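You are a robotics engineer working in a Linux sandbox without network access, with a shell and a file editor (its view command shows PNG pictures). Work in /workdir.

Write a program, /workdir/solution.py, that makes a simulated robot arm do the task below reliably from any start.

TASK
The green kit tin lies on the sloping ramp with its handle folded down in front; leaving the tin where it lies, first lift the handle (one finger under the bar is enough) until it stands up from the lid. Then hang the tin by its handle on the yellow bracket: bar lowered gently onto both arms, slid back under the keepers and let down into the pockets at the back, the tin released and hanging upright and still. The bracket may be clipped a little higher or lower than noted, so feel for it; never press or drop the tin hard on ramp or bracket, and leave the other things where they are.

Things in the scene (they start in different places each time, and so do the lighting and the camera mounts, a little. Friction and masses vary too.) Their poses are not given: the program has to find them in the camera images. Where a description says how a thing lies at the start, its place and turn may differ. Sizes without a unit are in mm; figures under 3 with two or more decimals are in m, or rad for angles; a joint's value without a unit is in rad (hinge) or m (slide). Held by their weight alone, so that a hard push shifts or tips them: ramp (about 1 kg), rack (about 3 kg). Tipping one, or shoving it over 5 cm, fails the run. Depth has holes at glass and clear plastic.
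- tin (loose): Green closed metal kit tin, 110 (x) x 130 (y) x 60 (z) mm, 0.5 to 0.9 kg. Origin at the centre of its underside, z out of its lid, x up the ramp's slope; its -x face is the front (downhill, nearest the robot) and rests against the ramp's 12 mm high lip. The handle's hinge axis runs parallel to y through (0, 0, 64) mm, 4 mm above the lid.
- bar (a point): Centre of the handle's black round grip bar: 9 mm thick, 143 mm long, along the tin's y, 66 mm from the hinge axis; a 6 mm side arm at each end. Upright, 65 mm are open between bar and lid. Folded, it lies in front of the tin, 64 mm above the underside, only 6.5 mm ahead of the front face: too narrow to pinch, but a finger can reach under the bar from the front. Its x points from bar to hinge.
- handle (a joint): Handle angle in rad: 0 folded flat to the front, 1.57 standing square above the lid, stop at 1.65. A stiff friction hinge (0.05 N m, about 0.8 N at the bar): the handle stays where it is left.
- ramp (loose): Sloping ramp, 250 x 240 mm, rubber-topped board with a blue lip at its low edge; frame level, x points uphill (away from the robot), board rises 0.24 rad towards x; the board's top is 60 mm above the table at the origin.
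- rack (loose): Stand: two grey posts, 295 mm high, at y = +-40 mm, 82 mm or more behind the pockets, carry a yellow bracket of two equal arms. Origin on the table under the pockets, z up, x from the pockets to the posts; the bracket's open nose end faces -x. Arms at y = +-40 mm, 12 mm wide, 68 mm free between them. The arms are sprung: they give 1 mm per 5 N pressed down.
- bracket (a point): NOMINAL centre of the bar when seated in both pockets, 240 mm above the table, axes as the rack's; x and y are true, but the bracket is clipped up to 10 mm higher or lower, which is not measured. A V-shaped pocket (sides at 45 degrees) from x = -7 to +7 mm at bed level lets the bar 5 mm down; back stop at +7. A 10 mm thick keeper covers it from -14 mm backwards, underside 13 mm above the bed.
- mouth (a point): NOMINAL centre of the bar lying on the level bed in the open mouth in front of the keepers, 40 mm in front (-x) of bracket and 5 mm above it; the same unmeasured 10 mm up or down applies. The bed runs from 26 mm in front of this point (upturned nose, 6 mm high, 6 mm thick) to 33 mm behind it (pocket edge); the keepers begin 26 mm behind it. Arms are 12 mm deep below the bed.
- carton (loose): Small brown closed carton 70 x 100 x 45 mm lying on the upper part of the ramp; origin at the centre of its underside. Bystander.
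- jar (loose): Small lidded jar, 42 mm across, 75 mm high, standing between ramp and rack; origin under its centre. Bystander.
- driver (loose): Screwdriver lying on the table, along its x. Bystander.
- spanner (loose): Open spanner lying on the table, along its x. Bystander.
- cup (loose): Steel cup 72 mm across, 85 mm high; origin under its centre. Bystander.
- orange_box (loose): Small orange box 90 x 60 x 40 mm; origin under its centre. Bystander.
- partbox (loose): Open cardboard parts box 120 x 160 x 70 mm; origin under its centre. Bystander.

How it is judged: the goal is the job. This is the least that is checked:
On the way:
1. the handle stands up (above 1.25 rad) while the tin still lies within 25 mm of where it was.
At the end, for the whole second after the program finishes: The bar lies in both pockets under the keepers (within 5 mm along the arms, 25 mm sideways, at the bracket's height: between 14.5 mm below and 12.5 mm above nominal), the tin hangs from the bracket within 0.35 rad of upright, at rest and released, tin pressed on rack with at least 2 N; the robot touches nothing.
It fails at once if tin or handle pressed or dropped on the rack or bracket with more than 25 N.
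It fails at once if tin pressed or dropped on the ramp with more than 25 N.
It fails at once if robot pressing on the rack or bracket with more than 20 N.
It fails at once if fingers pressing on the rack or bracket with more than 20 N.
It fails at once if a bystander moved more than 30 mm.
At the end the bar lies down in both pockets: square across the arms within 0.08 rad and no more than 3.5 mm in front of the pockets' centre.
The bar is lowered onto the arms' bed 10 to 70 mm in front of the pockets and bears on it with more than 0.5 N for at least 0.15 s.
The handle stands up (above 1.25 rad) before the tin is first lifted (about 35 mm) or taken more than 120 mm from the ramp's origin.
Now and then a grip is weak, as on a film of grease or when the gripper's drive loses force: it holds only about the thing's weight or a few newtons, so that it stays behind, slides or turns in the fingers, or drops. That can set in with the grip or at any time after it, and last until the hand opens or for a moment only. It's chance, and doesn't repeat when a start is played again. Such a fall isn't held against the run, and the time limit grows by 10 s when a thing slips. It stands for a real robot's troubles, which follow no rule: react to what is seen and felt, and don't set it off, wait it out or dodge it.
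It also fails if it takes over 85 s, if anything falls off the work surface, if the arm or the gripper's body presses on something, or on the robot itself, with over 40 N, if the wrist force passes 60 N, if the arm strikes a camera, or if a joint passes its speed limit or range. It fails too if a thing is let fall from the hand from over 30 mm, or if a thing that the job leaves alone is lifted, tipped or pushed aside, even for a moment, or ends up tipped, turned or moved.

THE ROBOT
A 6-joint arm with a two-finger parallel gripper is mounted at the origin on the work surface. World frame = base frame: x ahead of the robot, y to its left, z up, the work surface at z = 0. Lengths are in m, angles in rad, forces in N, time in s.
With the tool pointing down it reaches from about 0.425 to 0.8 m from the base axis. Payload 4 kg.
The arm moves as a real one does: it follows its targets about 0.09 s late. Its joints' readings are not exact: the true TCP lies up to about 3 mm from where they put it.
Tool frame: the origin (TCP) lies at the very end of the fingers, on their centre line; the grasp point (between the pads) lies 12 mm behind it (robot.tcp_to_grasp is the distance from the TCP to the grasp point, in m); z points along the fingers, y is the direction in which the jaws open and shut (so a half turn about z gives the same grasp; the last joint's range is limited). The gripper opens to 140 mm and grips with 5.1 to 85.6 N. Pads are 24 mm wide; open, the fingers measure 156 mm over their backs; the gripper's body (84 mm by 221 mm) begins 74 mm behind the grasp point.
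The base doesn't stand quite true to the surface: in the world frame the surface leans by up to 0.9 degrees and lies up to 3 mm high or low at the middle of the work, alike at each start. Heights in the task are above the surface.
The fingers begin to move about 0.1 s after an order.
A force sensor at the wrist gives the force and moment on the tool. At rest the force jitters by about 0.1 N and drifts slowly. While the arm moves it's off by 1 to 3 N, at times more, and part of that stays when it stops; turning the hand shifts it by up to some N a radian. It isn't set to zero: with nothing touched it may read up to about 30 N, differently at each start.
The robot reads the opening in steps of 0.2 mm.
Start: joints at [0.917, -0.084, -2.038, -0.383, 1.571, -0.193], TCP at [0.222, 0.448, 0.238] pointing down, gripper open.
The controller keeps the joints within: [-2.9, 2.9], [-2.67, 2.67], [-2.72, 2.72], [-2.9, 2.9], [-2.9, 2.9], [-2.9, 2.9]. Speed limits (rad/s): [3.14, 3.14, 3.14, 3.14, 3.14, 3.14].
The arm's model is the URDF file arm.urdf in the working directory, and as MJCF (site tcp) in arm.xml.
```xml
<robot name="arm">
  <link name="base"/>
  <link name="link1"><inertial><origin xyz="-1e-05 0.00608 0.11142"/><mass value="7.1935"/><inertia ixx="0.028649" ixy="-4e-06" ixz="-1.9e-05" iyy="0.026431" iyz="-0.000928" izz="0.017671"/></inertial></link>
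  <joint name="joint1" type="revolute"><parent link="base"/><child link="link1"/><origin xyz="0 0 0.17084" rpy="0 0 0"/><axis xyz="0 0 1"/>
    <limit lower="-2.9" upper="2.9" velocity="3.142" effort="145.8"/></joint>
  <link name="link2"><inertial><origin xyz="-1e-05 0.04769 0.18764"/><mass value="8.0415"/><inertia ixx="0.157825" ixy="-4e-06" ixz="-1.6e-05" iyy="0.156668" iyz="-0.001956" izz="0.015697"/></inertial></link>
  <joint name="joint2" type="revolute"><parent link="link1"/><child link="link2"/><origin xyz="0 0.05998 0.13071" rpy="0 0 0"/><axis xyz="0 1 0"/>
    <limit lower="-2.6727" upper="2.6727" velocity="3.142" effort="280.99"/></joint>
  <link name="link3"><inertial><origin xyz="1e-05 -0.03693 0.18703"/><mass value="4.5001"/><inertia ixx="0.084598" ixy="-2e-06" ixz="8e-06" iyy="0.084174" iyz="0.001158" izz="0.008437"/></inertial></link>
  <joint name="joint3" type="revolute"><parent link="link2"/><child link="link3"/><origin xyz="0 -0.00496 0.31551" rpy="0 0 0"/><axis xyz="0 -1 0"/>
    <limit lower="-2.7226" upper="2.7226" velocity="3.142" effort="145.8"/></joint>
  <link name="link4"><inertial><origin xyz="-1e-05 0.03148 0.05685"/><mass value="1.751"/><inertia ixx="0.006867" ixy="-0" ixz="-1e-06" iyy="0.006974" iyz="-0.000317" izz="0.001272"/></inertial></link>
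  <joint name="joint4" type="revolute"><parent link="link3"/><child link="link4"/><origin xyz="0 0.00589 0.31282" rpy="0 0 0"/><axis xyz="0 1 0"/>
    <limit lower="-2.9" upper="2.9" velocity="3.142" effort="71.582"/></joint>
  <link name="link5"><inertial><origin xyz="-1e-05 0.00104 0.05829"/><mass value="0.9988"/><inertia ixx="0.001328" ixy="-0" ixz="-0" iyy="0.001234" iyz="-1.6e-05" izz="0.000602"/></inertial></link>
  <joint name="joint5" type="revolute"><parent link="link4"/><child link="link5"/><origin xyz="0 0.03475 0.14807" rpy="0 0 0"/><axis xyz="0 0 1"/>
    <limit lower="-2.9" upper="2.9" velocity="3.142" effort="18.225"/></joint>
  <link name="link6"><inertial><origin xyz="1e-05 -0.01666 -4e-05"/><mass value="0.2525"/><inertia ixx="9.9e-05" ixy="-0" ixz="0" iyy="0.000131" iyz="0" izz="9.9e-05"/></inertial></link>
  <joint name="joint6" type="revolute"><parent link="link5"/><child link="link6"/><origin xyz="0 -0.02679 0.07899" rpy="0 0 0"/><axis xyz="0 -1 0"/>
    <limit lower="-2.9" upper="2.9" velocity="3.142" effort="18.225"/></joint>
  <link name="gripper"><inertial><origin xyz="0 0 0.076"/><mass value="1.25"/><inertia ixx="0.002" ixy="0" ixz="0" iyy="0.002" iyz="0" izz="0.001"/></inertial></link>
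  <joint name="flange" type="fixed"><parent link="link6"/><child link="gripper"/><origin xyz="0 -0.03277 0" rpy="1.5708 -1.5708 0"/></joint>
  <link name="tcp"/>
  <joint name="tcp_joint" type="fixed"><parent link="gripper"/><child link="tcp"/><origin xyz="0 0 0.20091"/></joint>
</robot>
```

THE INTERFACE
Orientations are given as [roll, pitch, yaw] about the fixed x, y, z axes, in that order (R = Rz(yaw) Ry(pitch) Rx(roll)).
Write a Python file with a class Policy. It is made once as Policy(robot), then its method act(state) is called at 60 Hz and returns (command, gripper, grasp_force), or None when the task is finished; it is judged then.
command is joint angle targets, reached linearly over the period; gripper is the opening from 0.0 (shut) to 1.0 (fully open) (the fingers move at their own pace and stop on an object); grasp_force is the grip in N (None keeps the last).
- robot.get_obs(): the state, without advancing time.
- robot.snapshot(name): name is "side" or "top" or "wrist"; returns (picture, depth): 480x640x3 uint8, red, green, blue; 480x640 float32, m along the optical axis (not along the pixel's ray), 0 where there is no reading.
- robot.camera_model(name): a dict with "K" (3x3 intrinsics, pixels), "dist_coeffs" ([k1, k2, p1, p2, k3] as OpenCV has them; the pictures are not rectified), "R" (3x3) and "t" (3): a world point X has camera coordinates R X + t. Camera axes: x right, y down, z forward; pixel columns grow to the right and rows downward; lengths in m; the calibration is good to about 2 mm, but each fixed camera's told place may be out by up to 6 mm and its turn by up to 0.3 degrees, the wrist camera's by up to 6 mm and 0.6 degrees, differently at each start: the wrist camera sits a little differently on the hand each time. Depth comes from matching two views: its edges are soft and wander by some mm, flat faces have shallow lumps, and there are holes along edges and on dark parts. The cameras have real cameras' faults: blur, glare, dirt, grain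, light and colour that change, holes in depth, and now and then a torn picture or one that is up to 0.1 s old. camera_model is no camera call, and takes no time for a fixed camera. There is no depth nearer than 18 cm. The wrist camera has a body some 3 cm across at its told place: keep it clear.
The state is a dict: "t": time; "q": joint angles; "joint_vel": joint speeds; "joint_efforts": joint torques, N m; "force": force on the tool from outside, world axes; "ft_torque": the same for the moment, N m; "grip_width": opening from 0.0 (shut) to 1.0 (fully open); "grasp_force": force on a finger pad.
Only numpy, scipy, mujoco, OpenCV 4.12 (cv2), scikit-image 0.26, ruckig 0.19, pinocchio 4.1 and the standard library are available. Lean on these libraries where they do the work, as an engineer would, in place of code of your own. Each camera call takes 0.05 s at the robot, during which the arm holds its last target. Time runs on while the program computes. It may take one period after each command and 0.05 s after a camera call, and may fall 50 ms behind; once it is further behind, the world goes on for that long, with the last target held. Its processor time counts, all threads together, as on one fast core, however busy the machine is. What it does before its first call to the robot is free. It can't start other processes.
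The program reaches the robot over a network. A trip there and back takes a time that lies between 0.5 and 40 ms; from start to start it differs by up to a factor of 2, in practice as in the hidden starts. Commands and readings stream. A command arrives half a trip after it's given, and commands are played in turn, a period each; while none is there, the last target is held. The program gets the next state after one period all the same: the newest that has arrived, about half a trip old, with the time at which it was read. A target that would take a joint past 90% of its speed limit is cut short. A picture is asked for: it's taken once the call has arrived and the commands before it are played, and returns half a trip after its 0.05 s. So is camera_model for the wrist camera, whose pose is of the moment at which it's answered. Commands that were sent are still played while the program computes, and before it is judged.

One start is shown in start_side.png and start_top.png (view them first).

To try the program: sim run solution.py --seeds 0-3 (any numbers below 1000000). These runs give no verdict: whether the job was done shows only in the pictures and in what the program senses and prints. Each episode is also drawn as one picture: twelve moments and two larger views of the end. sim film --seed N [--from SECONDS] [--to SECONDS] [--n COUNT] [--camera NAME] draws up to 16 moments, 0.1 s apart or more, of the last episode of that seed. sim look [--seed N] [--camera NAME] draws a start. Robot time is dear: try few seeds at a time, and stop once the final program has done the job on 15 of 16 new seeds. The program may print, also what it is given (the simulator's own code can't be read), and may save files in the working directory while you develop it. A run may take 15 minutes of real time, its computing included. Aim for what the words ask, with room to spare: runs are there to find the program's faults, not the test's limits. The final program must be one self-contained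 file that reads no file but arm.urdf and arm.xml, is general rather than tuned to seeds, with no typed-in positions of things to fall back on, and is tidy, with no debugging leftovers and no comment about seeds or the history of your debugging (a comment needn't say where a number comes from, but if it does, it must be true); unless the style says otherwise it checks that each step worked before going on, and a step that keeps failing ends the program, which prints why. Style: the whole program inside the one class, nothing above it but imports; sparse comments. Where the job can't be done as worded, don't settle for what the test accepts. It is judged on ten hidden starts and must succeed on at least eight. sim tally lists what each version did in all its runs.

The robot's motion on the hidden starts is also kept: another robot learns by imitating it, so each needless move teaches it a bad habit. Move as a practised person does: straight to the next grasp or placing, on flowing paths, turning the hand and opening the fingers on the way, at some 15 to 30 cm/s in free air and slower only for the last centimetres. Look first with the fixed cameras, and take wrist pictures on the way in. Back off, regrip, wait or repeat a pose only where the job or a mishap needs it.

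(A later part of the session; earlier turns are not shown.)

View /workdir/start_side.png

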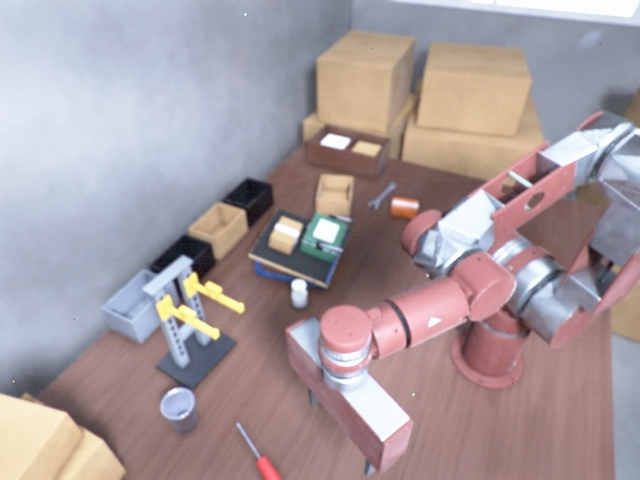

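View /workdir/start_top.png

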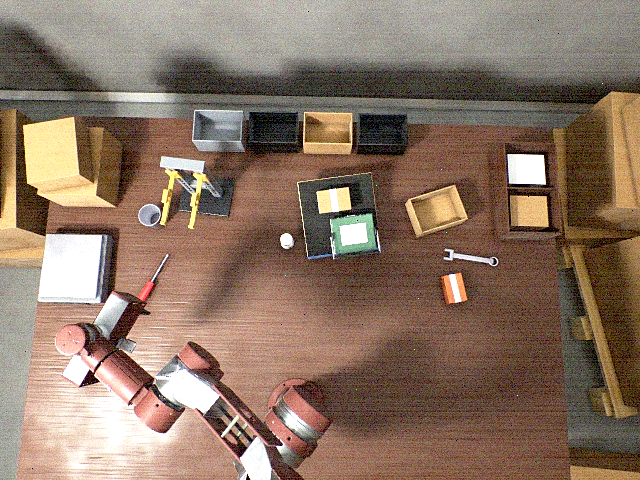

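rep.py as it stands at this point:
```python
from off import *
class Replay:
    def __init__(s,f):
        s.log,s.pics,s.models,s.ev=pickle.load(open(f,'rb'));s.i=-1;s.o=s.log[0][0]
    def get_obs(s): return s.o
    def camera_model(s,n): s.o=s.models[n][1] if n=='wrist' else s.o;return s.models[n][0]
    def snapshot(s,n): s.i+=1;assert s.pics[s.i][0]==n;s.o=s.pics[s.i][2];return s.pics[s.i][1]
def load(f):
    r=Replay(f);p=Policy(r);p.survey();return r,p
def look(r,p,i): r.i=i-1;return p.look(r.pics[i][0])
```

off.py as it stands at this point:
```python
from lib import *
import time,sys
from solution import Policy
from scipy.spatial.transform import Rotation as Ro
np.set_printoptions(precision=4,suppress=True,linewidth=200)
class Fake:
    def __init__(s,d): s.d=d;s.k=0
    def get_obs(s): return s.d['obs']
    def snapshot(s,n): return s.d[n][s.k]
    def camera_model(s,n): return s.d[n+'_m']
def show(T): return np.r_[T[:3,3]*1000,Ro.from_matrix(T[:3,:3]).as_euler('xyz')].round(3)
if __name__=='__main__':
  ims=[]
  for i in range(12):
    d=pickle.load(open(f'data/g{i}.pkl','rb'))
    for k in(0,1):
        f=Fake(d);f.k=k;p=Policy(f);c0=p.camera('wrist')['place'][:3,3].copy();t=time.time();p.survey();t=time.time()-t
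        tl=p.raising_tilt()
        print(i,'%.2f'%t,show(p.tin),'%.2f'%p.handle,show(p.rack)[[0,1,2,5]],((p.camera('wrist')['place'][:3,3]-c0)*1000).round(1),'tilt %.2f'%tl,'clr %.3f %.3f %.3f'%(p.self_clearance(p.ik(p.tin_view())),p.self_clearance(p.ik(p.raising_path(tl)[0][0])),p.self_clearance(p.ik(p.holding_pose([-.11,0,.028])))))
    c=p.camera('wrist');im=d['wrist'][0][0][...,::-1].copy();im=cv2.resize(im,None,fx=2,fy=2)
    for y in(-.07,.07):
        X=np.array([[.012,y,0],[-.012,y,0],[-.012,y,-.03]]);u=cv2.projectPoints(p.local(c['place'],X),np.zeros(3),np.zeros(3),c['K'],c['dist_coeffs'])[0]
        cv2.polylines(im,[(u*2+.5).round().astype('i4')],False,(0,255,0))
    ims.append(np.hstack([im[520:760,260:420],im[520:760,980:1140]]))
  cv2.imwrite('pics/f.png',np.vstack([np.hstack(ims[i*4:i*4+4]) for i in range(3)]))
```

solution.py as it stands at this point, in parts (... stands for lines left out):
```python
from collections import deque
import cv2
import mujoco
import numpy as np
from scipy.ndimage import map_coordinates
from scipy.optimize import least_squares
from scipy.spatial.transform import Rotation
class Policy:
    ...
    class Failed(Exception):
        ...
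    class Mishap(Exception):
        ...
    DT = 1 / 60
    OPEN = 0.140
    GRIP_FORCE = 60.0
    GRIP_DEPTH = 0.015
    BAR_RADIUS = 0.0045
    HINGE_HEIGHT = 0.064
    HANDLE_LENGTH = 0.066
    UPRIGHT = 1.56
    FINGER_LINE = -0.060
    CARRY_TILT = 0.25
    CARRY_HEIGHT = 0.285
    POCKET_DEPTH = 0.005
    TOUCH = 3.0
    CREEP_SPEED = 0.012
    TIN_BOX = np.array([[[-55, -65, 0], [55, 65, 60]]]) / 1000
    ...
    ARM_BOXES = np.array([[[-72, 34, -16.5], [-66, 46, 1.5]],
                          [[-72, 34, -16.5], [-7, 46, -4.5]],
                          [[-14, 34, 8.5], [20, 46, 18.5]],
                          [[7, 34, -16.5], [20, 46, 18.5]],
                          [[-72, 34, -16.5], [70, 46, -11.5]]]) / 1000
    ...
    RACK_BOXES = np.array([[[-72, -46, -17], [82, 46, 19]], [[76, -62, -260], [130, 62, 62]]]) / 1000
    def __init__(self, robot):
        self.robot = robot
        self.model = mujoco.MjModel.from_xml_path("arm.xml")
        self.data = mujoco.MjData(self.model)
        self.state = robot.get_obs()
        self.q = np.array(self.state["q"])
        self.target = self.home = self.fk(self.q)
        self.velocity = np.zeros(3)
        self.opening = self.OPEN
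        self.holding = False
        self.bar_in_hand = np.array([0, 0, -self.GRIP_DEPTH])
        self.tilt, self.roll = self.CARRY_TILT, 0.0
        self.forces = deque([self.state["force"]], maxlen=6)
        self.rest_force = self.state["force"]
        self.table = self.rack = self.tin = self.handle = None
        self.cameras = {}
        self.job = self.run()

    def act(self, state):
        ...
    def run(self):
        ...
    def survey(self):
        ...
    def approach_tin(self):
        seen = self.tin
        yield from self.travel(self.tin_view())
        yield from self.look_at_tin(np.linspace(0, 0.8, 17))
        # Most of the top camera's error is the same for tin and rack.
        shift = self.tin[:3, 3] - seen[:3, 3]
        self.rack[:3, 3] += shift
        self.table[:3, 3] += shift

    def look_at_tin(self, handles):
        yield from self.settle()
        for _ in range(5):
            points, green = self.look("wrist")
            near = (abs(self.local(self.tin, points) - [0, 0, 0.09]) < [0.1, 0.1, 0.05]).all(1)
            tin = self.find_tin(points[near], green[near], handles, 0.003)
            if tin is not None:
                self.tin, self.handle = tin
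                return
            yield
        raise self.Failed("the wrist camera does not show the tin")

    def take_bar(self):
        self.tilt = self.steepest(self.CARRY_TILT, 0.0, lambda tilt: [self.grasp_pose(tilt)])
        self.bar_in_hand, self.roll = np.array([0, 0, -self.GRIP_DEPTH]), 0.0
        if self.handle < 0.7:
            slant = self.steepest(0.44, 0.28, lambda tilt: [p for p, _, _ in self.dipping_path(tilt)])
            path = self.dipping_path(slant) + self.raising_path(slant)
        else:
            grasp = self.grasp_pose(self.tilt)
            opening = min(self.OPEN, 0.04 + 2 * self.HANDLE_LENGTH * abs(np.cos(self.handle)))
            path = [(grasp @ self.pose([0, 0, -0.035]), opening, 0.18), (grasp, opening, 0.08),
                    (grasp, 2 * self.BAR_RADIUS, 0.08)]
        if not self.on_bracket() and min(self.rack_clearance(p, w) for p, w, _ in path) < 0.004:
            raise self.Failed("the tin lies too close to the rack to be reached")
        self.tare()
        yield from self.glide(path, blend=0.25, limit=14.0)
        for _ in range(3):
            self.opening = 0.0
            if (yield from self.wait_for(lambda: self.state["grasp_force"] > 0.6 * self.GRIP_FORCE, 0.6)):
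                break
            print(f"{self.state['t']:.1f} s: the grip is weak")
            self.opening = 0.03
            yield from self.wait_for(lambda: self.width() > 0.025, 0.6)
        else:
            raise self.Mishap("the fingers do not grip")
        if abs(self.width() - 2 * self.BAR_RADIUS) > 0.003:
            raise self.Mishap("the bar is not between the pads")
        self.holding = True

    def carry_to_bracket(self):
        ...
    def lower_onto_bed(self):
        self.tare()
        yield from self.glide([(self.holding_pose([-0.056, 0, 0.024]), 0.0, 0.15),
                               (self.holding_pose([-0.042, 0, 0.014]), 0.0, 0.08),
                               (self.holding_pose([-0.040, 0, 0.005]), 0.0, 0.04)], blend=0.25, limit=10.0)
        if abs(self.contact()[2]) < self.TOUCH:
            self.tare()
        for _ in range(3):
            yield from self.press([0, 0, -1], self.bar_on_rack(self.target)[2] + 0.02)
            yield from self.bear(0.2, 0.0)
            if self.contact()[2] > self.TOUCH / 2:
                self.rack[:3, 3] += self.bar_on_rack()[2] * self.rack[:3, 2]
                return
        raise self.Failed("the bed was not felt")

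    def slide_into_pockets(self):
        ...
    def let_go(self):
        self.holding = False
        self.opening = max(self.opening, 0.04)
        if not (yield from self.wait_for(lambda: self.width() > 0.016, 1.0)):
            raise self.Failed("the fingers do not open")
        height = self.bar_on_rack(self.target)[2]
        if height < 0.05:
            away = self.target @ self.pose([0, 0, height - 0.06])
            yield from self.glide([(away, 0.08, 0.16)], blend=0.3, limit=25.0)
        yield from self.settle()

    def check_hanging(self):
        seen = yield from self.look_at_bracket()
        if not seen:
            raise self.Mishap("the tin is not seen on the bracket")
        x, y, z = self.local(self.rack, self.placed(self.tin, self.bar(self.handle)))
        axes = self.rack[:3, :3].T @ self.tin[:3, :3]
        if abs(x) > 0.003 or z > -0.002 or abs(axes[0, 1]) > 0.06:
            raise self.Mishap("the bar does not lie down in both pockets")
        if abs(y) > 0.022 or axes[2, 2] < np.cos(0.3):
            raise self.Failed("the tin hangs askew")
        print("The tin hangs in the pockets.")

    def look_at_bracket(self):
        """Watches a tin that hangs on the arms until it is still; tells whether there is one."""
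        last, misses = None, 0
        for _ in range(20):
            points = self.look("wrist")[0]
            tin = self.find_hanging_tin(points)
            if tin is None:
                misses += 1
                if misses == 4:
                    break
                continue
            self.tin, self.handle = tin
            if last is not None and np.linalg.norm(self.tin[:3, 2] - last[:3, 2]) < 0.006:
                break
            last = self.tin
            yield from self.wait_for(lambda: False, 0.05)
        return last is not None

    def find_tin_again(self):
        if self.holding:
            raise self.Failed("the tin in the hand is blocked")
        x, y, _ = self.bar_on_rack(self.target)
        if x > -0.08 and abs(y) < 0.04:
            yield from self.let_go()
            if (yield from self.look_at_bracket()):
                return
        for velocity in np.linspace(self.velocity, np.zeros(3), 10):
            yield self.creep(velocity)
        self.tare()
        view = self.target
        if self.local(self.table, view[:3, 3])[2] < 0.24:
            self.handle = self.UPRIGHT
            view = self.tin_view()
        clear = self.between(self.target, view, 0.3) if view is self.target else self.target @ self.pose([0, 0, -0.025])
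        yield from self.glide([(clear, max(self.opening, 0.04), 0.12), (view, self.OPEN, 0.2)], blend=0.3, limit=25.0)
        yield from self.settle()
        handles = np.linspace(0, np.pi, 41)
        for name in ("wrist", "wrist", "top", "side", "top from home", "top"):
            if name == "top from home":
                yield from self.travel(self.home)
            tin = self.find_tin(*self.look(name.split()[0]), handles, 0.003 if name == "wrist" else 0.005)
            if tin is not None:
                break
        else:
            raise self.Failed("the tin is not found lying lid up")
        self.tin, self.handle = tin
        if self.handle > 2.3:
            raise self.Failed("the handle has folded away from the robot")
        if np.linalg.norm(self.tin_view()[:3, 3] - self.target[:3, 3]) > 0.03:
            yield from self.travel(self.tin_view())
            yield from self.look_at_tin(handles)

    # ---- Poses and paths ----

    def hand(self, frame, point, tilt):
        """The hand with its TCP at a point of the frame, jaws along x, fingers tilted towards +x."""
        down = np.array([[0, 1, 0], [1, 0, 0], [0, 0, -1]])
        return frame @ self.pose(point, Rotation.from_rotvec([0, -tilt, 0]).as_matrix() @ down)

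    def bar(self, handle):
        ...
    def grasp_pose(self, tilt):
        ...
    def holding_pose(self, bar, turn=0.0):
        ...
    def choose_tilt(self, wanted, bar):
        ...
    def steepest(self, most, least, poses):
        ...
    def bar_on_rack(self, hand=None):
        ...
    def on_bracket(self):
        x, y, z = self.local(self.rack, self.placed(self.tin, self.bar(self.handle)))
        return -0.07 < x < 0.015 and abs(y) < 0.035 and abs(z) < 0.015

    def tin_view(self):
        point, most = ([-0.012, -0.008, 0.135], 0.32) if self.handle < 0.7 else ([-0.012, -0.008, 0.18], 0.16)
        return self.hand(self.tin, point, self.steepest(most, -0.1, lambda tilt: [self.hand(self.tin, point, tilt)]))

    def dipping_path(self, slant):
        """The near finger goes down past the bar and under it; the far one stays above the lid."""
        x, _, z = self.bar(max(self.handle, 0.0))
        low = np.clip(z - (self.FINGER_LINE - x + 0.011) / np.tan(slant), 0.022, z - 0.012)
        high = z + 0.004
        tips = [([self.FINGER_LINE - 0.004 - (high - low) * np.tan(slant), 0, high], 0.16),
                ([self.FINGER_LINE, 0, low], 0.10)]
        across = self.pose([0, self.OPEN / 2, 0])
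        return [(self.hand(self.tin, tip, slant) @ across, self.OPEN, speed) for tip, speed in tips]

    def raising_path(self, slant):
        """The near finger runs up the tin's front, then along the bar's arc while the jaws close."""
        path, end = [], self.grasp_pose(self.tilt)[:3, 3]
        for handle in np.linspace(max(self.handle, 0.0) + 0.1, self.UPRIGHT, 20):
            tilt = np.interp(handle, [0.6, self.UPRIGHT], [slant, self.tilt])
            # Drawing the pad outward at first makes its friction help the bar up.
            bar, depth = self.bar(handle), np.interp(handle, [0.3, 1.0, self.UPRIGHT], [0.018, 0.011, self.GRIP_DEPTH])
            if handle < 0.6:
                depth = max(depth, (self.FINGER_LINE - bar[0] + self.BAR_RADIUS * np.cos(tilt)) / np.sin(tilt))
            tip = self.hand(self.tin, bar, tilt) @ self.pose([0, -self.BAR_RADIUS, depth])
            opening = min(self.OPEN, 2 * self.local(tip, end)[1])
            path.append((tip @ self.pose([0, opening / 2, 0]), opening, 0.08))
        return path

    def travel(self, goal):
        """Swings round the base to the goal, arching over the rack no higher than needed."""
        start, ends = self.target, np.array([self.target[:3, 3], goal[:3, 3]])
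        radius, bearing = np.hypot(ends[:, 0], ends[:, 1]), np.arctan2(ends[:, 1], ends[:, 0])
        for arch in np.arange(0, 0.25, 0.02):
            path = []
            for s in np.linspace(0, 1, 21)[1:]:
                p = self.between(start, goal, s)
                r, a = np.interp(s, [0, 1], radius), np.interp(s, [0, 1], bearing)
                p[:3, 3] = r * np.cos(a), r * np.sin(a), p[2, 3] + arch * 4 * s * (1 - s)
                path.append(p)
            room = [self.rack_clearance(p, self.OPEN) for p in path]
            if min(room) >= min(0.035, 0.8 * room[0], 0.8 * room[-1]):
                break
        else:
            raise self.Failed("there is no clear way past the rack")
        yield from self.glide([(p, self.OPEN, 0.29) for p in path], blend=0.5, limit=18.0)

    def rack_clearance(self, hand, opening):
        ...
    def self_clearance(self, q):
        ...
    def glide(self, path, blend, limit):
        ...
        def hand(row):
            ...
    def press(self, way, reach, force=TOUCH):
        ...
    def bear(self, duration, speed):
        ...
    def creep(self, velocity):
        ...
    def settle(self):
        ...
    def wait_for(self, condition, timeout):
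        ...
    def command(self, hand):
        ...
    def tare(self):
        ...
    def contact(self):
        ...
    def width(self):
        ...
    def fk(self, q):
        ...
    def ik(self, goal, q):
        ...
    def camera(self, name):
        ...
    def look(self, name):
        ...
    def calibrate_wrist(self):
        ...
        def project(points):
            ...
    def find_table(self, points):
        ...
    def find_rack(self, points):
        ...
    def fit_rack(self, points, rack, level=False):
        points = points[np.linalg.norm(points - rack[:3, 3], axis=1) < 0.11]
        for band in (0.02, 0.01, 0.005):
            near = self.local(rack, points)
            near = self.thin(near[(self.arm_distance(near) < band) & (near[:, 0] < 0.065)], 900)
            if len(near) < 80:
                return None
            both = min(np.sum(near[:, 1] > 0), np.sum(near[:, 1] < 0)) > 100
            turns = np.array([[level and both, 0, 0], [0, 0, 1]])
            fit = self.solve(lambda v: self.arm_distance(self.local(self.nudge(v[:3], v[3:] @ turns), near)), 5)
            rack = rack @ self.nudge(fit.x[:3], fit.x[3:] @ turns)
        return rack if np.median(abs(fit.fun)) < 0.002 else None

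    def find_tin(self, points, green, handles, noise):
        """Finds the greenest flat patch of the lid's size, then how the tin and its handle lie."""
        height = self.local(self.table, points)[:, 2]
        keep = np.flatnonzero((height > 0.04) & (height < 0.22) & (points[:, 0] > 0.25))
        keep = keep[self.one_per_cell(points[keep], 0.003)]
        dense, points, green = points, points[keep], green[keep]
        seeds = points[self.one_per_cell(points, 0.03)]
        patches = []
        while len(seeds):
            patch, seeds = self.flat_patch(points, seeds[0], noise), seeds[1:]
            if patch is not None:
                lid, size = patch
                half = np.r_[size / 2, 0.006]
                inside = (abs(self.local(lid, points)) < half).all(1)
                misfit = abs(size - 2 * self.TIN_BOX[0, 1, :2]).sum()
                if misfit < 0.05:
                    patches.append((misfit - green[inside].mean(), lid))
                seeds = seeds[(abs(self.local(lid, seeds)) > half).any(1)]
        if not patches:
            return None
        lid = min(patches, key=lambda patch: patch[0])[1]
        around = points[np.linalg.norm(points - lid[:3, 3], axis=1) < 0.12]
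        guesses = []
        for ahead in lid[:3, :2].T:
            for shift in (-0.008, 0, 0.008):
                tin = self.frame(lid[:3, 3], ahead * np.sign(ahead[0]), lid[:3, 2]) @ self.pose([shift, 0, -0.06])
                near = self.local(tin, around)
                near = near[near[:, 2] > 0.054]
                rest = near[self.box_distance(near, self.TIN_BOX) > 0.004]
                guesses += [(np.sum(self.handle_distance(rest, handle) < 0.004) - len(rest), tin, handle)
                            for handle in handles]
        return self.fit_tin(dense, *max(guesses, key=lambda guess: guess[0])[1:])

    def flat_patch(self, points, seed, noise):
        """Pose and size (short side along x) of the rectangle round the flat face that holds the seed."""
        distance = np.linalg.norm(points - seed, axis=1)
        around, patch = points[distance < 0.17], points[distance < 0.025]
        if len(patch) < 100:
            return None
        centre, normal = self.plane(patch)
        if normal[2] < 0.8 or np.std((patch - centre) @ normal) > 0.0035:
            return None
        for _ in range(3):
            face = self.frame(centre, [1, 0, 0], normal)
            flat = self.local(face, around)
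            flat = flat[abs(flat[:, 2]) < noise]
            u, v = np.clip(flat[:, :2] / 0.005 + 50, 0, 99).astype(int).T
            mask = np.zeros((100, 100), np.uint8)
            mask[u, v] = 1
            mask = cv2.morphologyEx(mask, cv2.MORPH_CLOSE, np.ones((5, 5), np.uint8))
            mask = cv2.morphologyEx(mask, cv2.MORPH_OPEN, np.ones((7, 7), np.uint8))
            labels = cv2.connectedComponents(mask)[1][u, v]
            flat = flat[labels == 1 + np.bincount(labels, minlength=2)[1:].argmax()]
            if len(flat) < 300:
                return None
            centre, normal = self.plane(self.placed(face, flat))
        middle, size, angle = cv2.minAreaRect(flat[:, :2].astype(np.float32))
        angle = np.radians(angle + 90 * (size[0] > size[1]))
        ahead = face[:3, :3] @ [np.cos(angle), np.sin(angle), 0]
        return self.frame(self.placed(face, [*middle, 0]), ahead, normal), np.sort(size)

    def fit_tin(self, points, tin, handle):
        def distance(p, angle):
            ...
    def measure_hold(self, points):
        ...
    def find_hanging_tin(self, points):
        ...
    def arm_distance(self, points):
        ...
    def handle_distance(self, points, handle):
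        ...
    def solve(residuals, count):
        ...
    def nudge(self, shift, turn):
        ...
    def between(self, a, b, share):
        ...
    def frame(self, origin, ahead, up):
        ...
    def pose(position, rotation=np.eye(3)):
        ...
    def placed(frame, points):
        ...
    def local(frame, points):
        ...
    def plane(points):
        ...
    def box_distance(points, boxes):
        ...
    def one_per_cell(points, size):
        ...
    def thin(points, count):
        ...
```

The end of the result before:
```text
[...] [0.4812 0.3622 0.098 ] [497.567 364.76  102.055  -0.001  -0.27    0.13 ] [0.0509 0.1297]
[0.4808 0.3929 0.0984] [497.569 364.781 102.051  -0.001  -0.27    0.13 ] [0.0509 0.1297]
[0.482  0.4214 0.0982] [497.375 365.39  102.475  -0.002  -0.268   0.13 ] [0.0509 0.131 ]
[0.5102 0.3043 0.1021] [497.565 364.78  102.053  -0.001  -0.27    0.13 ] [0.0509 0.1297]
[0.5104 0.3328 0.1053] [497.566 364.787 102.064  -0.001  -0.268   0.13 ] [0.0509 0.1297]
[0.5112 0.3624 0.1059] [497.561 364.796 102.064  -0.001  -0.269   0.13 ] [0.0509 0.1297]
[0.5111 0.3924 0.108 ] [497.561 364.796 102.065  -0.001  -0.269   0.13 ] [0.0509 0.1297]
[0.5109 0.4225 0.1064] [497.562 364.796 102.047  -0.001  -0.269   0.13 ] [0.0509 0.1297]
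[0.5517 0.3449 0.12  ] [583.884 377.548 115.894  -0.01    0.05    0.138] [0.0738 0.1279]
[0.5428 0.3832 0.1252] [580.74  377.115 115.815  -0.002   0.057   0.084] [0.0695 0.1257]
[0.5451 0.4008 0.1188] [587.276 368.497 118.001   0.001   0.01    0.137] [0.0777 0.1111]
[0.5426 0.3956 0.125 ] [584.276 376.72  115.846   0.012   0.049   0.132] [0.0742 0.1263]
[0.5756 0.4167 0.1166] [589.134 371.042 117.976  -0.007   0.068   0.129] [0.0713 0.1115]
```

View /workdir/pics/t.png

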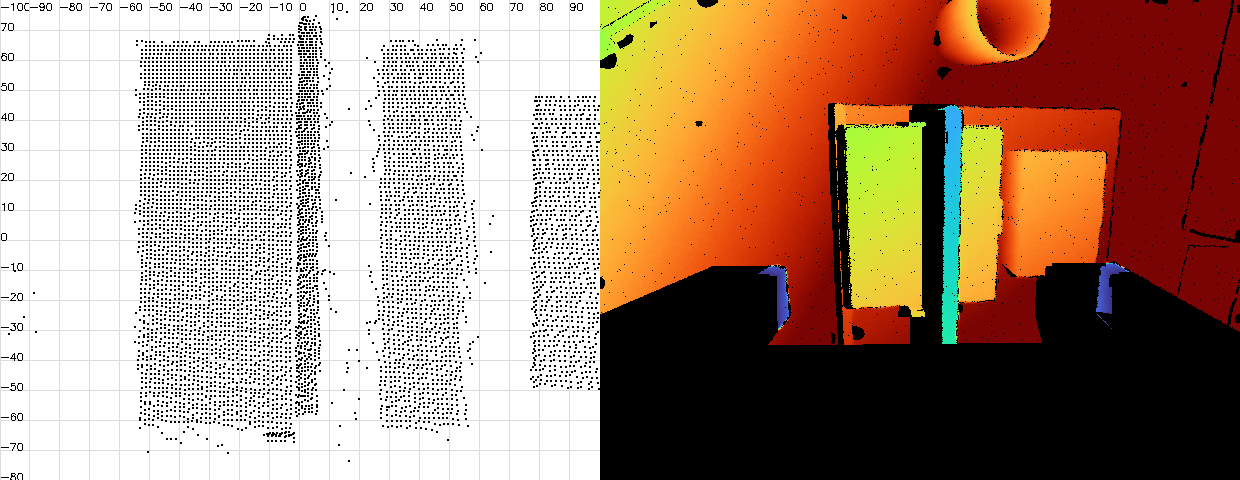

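```bash
cd /workdir; cat > ed7.py <<'E'
exec(open('ed1.py').read().split("rep('''")[0])
rep("cv2.MORPH_CLOSE, np.ones((5, 5)","cv2.MORPH_CLOSE, np.ones((9, 9)")
rep("if misfit < 0.05:","if misfit < 0.04:")
block("    def look_at_tin","    def take_bar",'''    def look_at_tin(self, handles, tries):
        yield from self.settle()
        for _ in range(tries):
            points, green = self.look("wrist")
            near = (abs(self.local(self.tin, points) - [0, 0, 0.09]) < [0.11, 0.11, 0.06]).all(1)
            tin = self.find_tin(points[near], green[near], handles, 0.003)
            if tin is not None:
                self.tin, self.handle = tin
                return True
            yield
        return False

''')
rep('''        yield from self.look_at_tin(np.linspace(0, 0.8, 17))
''','''        if not (yield from self.look_at_tin(np.linspace(0, 0.8, 17), tries=5)):
            raise self.Failed("the wrist camera does not show the tin")
''')
block("        if self.handle < 0.7:\n            slant","        if not self.on_bracket() and min",'''        if self.on_bracket() or self.handle > 1.4:
            grasp = self.grasp_pose(self.tilt)
            opening = 0.04 + 2 * self.HANDLE_LENGTH * abs(np.cos(self.handle))
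            path = [(grasp @ self.pose([0, 0, -0.035]), opening, 0.18), (grasp, opening, 0.08),
                    (grasp, 2 * self.BAR_RADIUS, 0.08)]
        else:
            slant = self.steepest(0.44, 0.1, lambda tilt: [p for p, _, _ in self.dipping_path(tilt)])
            path = self.dipping_path(slant) + self.raising_path(slant)
''')
block("    def dipping_path","    def travel(",'''    def dipping_path(self, slant):
        """The near finger goes down past the bar and under it; the far one stays above the lid."""
        if self.handle > 0.5:
            hand, opening = self.finger_on_bar(self.handle, slant)
            wider = min(self.OPEN, opening + 0.016)
            hand = hand @ self.pose([0, (wider - opening) / 2 - 0.008, 0])
            return [(hand @ self.pose([0, 0, -0.03]), wider, 0.16), (hand, wider, 0.08)]
        x, _, z = self.bar(max(self.handle, 0.0))
        low = np.clip(z - (self.FINGER_LINE - x + 0.011) / np.tan(slant), 0.022, z - 0.02)
        high = z + 0.004
        line = min(self.FINGER_LINE, x - 0.009 + (z - low) * np.tan(slant))
        tips = [([line - 0.004 - (high - low) * np.tan(slant), 0, high], 0.16), ([line, 0, low], 0.10)]
        across = self.pose([0, self.OPEN / 2, 0])
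        return [(self.hand(self.tin, tip, slant) @ across, self.OPEN, speed) for tip, speed in tips]

    def raising_path(self, slant):
        """The near finger runs up the tin's front, then along the bar's arc while the jaws close."""
        handles = np.linspace(max(self.handle, 0.0) + 0.1, self.UPRIGHT, 20)
        return [(*self.finger_on_bar(handle, slant), 0.08) for handle in handles]

    def finger_on_bar(self, handle, slant):
        """Hand and opening that put the near pad against the bar at a handle angle."""
        tilt = np.interp(handle, [0.6, self.UPRIGHT], [slant, self.tilt])
        # Drawing the pad outward at first makes its friction help the bar up.
        depth = np.interp(handle, [0.3, 1.0, self.UPRIGHT], [0.018, 0.011, self.GRIP_DEPTH])
        bar = self.bar(handle)
        if handle < 0.5:
            depth = np.clip((self.FINGER_LINE - bar[0] + self.BAR_RADIUS * np.cos(tilt)) / np.sin(tilt), depth, 0.04)
        tip = self.hand(self.tin, bar, tilt) @ self.pose([0, -self.BAR_RADIUS, depth])
        opening = min(self.OPEN, 2 * self.local(tip, self.grasp_pose(self.tilt)[:3, 3])[1])
        return tip @ self.pose([0, opening / 2, 0]), opening

''')
rep("if self.handle < 0.7 else","if self.handle < 0.5 else")
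rep('''                self.rack[:3, 3] += self.bar_on_rack()[2] * self.rack[:3, 2]
''','''                # What the feel adds to the picture is mostly how far the bar sits down the pads.
                self.bar_in_hand[2] += self.bar_on_rack()[2] / np.cos(self.tilt)
''')
rep('''        points = points[np.linalg.norm(points - rack[:3, 3], axis=1) < 0.11]
        for band in (0.02, 0.01, 0.005):
''','''        points = points[np.linalg.norm(points - rack[:3, 3], axis=1) < 0.11]
        x, y, z = self.local(rack, points).T
        bed = z[(abs(x + 0.04) < 0.014) & (abs(abs(y) - 0.04) < 0.02) & (abs(z) < 0.024)]
        if len(bed) < 10:
            return None
        rack = rack @ self.pose([0, 0, np.percentile(bed, 65) + self.BAR_RADIUS])
        for band in (0.018, 0.009, 0.004):
''')
rep('''        last, misses = None, 0
        for _ in range(20):
            points = self.look("wrist")[0]
            tin = self.find_hanging_tin(points)
            if tin is None:
                misses += 1
                if misses == 4:
                    break
                continue
            self.tin, self.handle = tin
            if last is not None and np.linalg.norm(self.tin[:3, 2] - last[:3, 2]) < 0.006:
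                break
            last = self.tin
            yield from self.wait_for(lambda: False, 0.05)
        return last is not None
''','''        leans = []
        for count in range(1, 30):
            tin = self.find_hanging_tin(self.look("wrist")[0])
            if tin is not None:
                self.tin, self.handle = tin
                leans.append(self.tin[:3, 2] @ self.rack[:3, 0])
            if count - len(leans) == 5 or (len(leans) >= 3 and np.ptp(leans[-3:]) < 0.007):
                break
            yield
        return len(leans) > 0
''')
block("        for velocity in np.linspace(self.velocity","    # ---- Poses and paths",'''        self.opening = max(self.opening, 0.04)
        for velocity in np.linspace(self.velocity, np.zeros(3), 10):
            yield self.creep(velocity)
        self.tare()
        low = 0.23 - self.local(self.table, self.target[:3, 3])[2]
        if low > 0:
            back = self.target @ self.pose([0, 0, -min(low, 0.03)])
            up = self.hand(self.tin, [0, 0, 0], 0.0)
            up[:3, 3] = back[:3, 3] + [0, 0, max(low - 0.03, 0)]
            yield from self.glide([(back, self.opening, 0.12), (up, self.opening, 0.2)], blend=0.3, limit=25.0)
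        yield from self.settle()
        self.handle = self.UPRIGHT
        for name in ("wrist", "side", "top", "wrist", "wrist"):
            lid = self.find_green(*self.look(name))
            if lid is None:
                continue
            self.tin = self.frame(lid - 0.06 * self.table[:3, 2], [1, 0, 0], self.table[:3, 2])
            yield from self.travel(self.tin_view())
            if (yield from self.look_at_tin(np.linspace(0, np.pi, 41), tries=2)):
                break
        else:
            raise self.Failed("the tin is not found lying lid up")
        if self.handle > 2.0:
            raise self.Failed("the handle has folded away from the robot")

''')
rep('''    def find_tin(self, points''','''    def find_green(self, points, green):
        """Roughly the middle of the lid, from whatever part of the tin shows."""
        height = self.local(self.table, points)[:, 2]
        points = points[(green > 0.07) & (height > 0.02) & (height < 0.2)]
        if len(points) < 40:
            return None
        points = self.thin(points, 400)
        close = np.linalg.norm(points[:, None] - points, axis=2) < 0.12
        points = points[close[close.sum(1).argmax()]]
        return np.r_[np.percentile(points[:, :2], [3, 97], axis=0).mean(0), np.percentile(points[:, 2], 70)]

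    def find_tin(self, points''')
rep("self.target = self.home = self.fk","self.target = self.fk")
rep('''            for s in np.linspace(0, 1, 21)[1:]:''','''            for s in np.linspace(0, 1, 17)[1:]:''')
rep('''        yield from self.glide([(p, self.OPEN, 0.29) for p in path], blend=0.5, limit=18.0)''',
'''        openings = np.linspace(self.opening, self.OPEN, len(path))
        yield from self.glide([(p, w, 0.29) for p, w in zip(path, openings)], blend=0.5, limit=18.0)''')
open('solution.py','w').write(s)
E
python ed7.py; sed -i 's/p.raising_tilt()/0.44/; s/,.tilt %.2f.*$/)/' off.py; OMP_NUM_THREADS=1 python off.py | cut -c1-130
cat > t2.py <<'E'
from rep import *
for f in 'abcd':
    r,p=load(f'keep/{f}.pkl');print(f)
    for i in range(2,len(r.pics)):
        P,g=look(r,p,i);t=time.time();o=p.find_green(P,g);h=p.find_tin(P,g,np.linspace(0,np.pi,41),.003)
        print(i,r.pics[i][0],o,h and (show(h[0]),round(h[1],2)),round(time.time()-t,2))
        if f=='d' and i>=4:
            R=p.rack.copy();p.rack[2,3]+=.012;h=p.find_hanging_tin(P);print('   ',show(p.rack),show(h[0]));p.rack=R
for i in range(12):
    d=pickle.load(open(f'data/g{i}.pkl','rb'));p=Policy(Fake(d));p.survey()
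    print(p.placed(p.tin,[0,0,.06]),p.find_green(*p.look('top')),p.find_green(*p.look('side')),p.find_green(*p.look('wrist')))
E
OMP_NUM_THREADS=1 python t2.py
```

```text
0 0.37 [571.781 350.506  53.992  -0.012  -0.249  -0.106] -0.01 [ 543.493 -250.997  250.447    0.136] [ 4.1 -1.9  2.4]
0 0.28 [571.756 350.085  54.174  -0.009  -0.269  -0.145] 0.01 [ 545.189 -251.066  250.597    0.112] [ 4.1 -1.9  2.4]
1 0.29 [537.29  365.628  45.442  -0.008  -0.234   0.118] 0.00 [ 601.57  -189.967  233.077   -0.114] [-0.9 -0.6 -3.9]
1 0.29 [537.228 370.318  44.952  -0.013  -0.244   0.107] -0.02 [ 603.149 -187.347  232.365   -0.089] [-0.9 -0.6 -3.9]
2 0.28 [ 565.52  -151.779   42.307    0.037   -0.271    0.124] -0.04 [547.239 340.823 239.574  -0.057] [3.  3.4 0.9]
2 0.24 [ 565.311 -151.415   42.51     0.044   -0.274    0.118] -0.07 [548.015 338.642 238.994  -0.053] [3.  3.4 0.9]
3 0.28 [ 528.978 -250.914   46.796   -0.004   -0.237   -0.039] -0.04 [647.135 162.411 246.582  -0.075] [ 0.4 -0.4  3.2]
3 0.30 [ 529.599 -255.082   46.371   -0.003   -0.241   -0.102] -0.02 [648.667 164.523 246.379  -0.161] [ 0.4 -0.4  3.2]
4 0.33 [559.962 320.014  56.358   0.009  -0.236   0.009] -0.04 [ 599.996 -216.924  250.644   -0.166] [ 4.9 -1.5 -0.6]
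4 0.33 [560.033 316.426  56.53    0.04   -0.261   0.002] -0.02 [ 601.225 -219.115  252.151   -0.196] [ 4.9 -1.5 -0.6]
5 0.31 [ 521.881 -123.018   44.689    0.017   -0.249   -0.05 ] -0.00 [615.145 144.689 232.876  -0.198] [-3.6 -1.9 -1.5]
5 0.32 [ 522.052 -124.842   44.45     0.016   -0.233   -0.015] -0.03 [614.489 141.587 233.892  -0.153] [-3.6 -1.9 -1.5]
6 0.34 [ 569.429 -140.337   47.572   -0.01    -0.247    0.004] -0.07 [590.435 168.038 248.741   0.199] [1.3 1.1 1.9]
6 0.31 [ 570.232 -144.708   48.571    0.007   -0.249   -0.03 ] -0.08 [588.033 169.723 247.878   0.124] [1.3 1.1 1.9]
7 0.33 [471.189 218.55   49.671  -0.021  -0.228   0.192] -0.06 [ 593.616 -166.59   249.286   -0.062] [ 1.1 -2.1  4.9]
7 0.33 [470.442 217.669  49.041  -0.033  -0.218   0.211] -0.08 [ 596.044 -165.858  248.398   -0.068] [ 1.1 -2.1  4.9]
8 0.37 [578.385 236.346  51.749   0.01   -0.23    0.127] -0.00 [ 639.761 -300.108  250.83    -0.023] [1.7 1.3 1.5]
8 0.33 [576.753 235.983  51.487  -0.001  -0.241   0.145] 0.00 [ 637.563 -300.037  249.16    -0.003] [1.7 1.3 1.5]
9 0.34 [ 522.325 -159.249   45.826    0.018   -0.257    0.198] -0.04 [559.188 106.187 234.136   0.156] [ 0.2 -3.   2.1]
9 0.29 [ 523.825 -153.636   46.512    0.004   -0.239    0.273] -0.02 [557.883 105.14  231.479   0.166] [ 0.2 -3.   2.1]
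10 0.29 [610.164 234.738  52.094  -0.012  -0.251  -0.137] -0.02 [ 595.665 -226.987  237.797    0.159] [ 3.9  3.4 -2.4]
10 0.29 [604.994 236.219  50.604  -0.007  -0.273  -0.138] -0.01 [ 597.357 -226.517  238.716    0.145] [ 3.9  3.4 -2.4]
11 0.32 [532.47  279.489  48.673  -0.02   -0.255  -0.237] -0.03 [ 483.831 -129.597  245.358   -0.209] [ 5.1 -2.6 -1.5]
11 0.33 [534.499 279.505  49.519   0.01   -0.237  -0.337] -0.06 [ 483.708 -132.082  245.428   -0.163] [ 5.1 -2.6 -1.5]
a
2 wrist [0.5252 0.3697 0.1159] (array([540.599, 372.216,  51.183,  -0.003,  -0.249,   0.129]), np.float64(0.16)) 0.11
3 wrist [0.5248 0.3688 0.1173] (array([540.184, 370.611,  50.784,   0.001,  -0.248,   0.132]), np.float64(1.59)) 0.13
4 wrist [0.525  0.3702 0.1176] (array([540.936, 370.614,  51.176,  -0.001,  -0.249,   0.131]), np.float64(1.6)) 0.13
5 wrist None None 0.02
6 wrist [ 0.603  -0.1781  0.1652] (array([ 606.163, -182.832,  105.512,   -0.005,   -0.055,   -0.122]), np.float64(1.65)) 0.07
7 wrist [ 0.6056 -0.178   0.1662] (array([ 607.633, -183.245,  106.601,   -0.006,   -0.059,   -0.122]), np.float64(1.64)) 0.07
b
2 wrist [ 0.5084 -0.1208  0.1126] (array([ 523.497, -119.273,   47.068,    0.004,   -0.252,    0.027]), np.float64(0.07)) 0.13
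3 wrist [ 0.4008 -0.0683  0.0579] (array([386.502, -79.043,  -2.397,  -0.001,  -0.006,   0.017]), np.float64(1.45)) 0.12
c
2 wrist [0.4546 0.2221 0.1154] (array([472.685, 221.57 ,  49.866,  -0.002,  -0.249,   0.189]), np.float64(0.06)) 0.12
3 wrist [0.4531 0.0438 0.0595] (array([444.354,  43.413,  -0.937,   0.002,   0.   ,  -0.041]), np.float64(0.95)) 0.07
4 wrist [0.4513 0.0752 0.0601] (array([446.177,  44.877,  -0.041,   0.002,  -0.001,  -0.042]), np.float64(0.95)) 0.07
5 wrist None (array([ 510.729, -154.227,  145.669,   -0.003,    0.002,    1.508]), np.float64(3.03)) 0.06
6 wrist [ 0.5972 -0.155   0.1831] (array([ 599.621, -150.572,  114.007,    0.21 ,    0.   ,    1.509]), np.float64(-0.02)) 0.08
7 wrist [ 0.5888 -0.155   0.1858] (array([ 580.954, -159.486,  117.582,   -0.001,    0.276,   -0.061]), np.float64(0.32)) 0.08
8 wrist [ 0.6015 -0.1555  0.1824] (array([ 595.253, -160.298,  116.544,    0.001,    0.167,   -0.068]), np.float64(2.97)) 0.07
9 wrist [ 0.603  -0.1555  0.1824] (array([ 605.494, -163.73 ,  115.329,    0.157,   -0.002,    1.513]), np.float64(3.16)) 0.07
10 wrist [ 0.5946 -0.155   0.1844] (array([ 586.632, -159.712,  117.036,    0.001,    0.231,   -0.059]), np.float64(0.42)) 0.06
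11 wrist [ 0.5992 -0.155   0.1838] (array([ 601.093, -150.783,  114.845,    0.201,    0.002,    1.5  ]), np.float64(-0.01)) 0.06
12 wrist [ 0.6013 -0.1551  0.1829] (array([ 593.042, -160.202,  116.642,   -0.   ,    0.182,   -0.074]), np.float64(2.91)) 0.06
13 wrist [ 0.5995 -0.1555  0.1835] (array([ 601.544, -150.714,  114.8  ,    0.195,    0.003,    1.501]), np.float64(-0.01)) 0.06
14 wrist [ 0.6007 -0.1551  0.1831] (array([ 597.155, -162.61 ,  116.017,    0.179,    0.009,    1.451]), np.float64(3.16)) 0.05
15 wrist [ 0.6    -0.1556  0.1835] (array([ 591.446, -160.03 ,  116.75 ,   -0.001,    0.194,   -0.068]), np.float64(2.93)) 0.06
16 wrist [ 0.5996 -0.155   0.1831] (array([ 591.824, -160.026,  116.728,   -0.   ,    0.19 ,   -0.065]), np.float64(3.05)) 0.06
d
2 wrist [ 0.5532 -0.1196  0.1114] (array([ 569.261, -141.347,   48.02 ,   -0.006,   -0.253,   -0.017]), np.float64(-0.0)) 0.09
3 wrist [0.4972 0.166  0.1958] None 0.02
4 wrist [0.5916 0.1741 0.1763] (array([592.816, 170.943, 116.036,  -0.006,   0.007,   0.161]), np.float64(1.52)) 0.05
    [591.451 169.38  251.189   0.005  -0.012   0.162] [592.861 170.83  116.066  -0.006   0.007   0.162]
5 wrist [0.5908 0.1745 0.1772] (array([593.212, 170.976, 116.74 ,  -0.005,   0.006,   0.154]), np.float64(1.52)) 0.05
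    [591.76  169.374 251.996   0.005  -0.012   0.16 ] [593.264 170.9   116.744  -0.005   0.005   0.159]
[0.5572 0.3528 0.1121] [0.5607 0.3501 0.1185] [0.5525 0.3551 0.111 ] None
[0.5234 0.3644 0.1038] [0.5249 0.3704 0.1093] [0.5256 0.3744 0.1116] [0.4757 0.4238 0.0482]
[ 0.5499 -0.156   0.1001] [ 0.5453 -0.1691  0.1049] [ 0.554  -0.1615  0.11  ] None
[ 0.5149 -0.2501  0.1051] [ 0.5135 -0.2487  0.1103] [ 0.5165 -0.2385  0.1035] None
[0.5459 0.3193 0.1147] [0.5472 0.3179 0.1201] [0.5485 0.3235 0.1095] None
[ 0.5071 -0.1233  0.1028] [ 0.5096 -0.1207  0.1065] [ 0.5117 -0.1159  0.1033] None
[ 0.5548 -0.1398  0.1058] [ 0.5542 -0.1381  0.1101] [ 0.5592 -0.1287  0.105 ] None
[0.4576 0.2172 0.1081] [0.4564 0.2298 0.1123] [0.4803 0.2532 0.1233] [0.407  0.3219 0.0569]
[0.5649 0.234  0.1102] [0.5592 0.243  0.1142] [0.559  0.2398 0.1095] None
[ 0.5076 -0.1633  0.1038] [ 0.5541 -0.1324  0.1089] [ 0.508  -0.1491  0.0996] None
[0.5955 0.2375 0.1102] [0.5932 0.2361 0.1156] [0.596  0.2481 0.1115] None
[0.518  0.2842 0.1067] [0.5232 0.2531 0.1057] [0.538  0.3036 0.118 ] None
```

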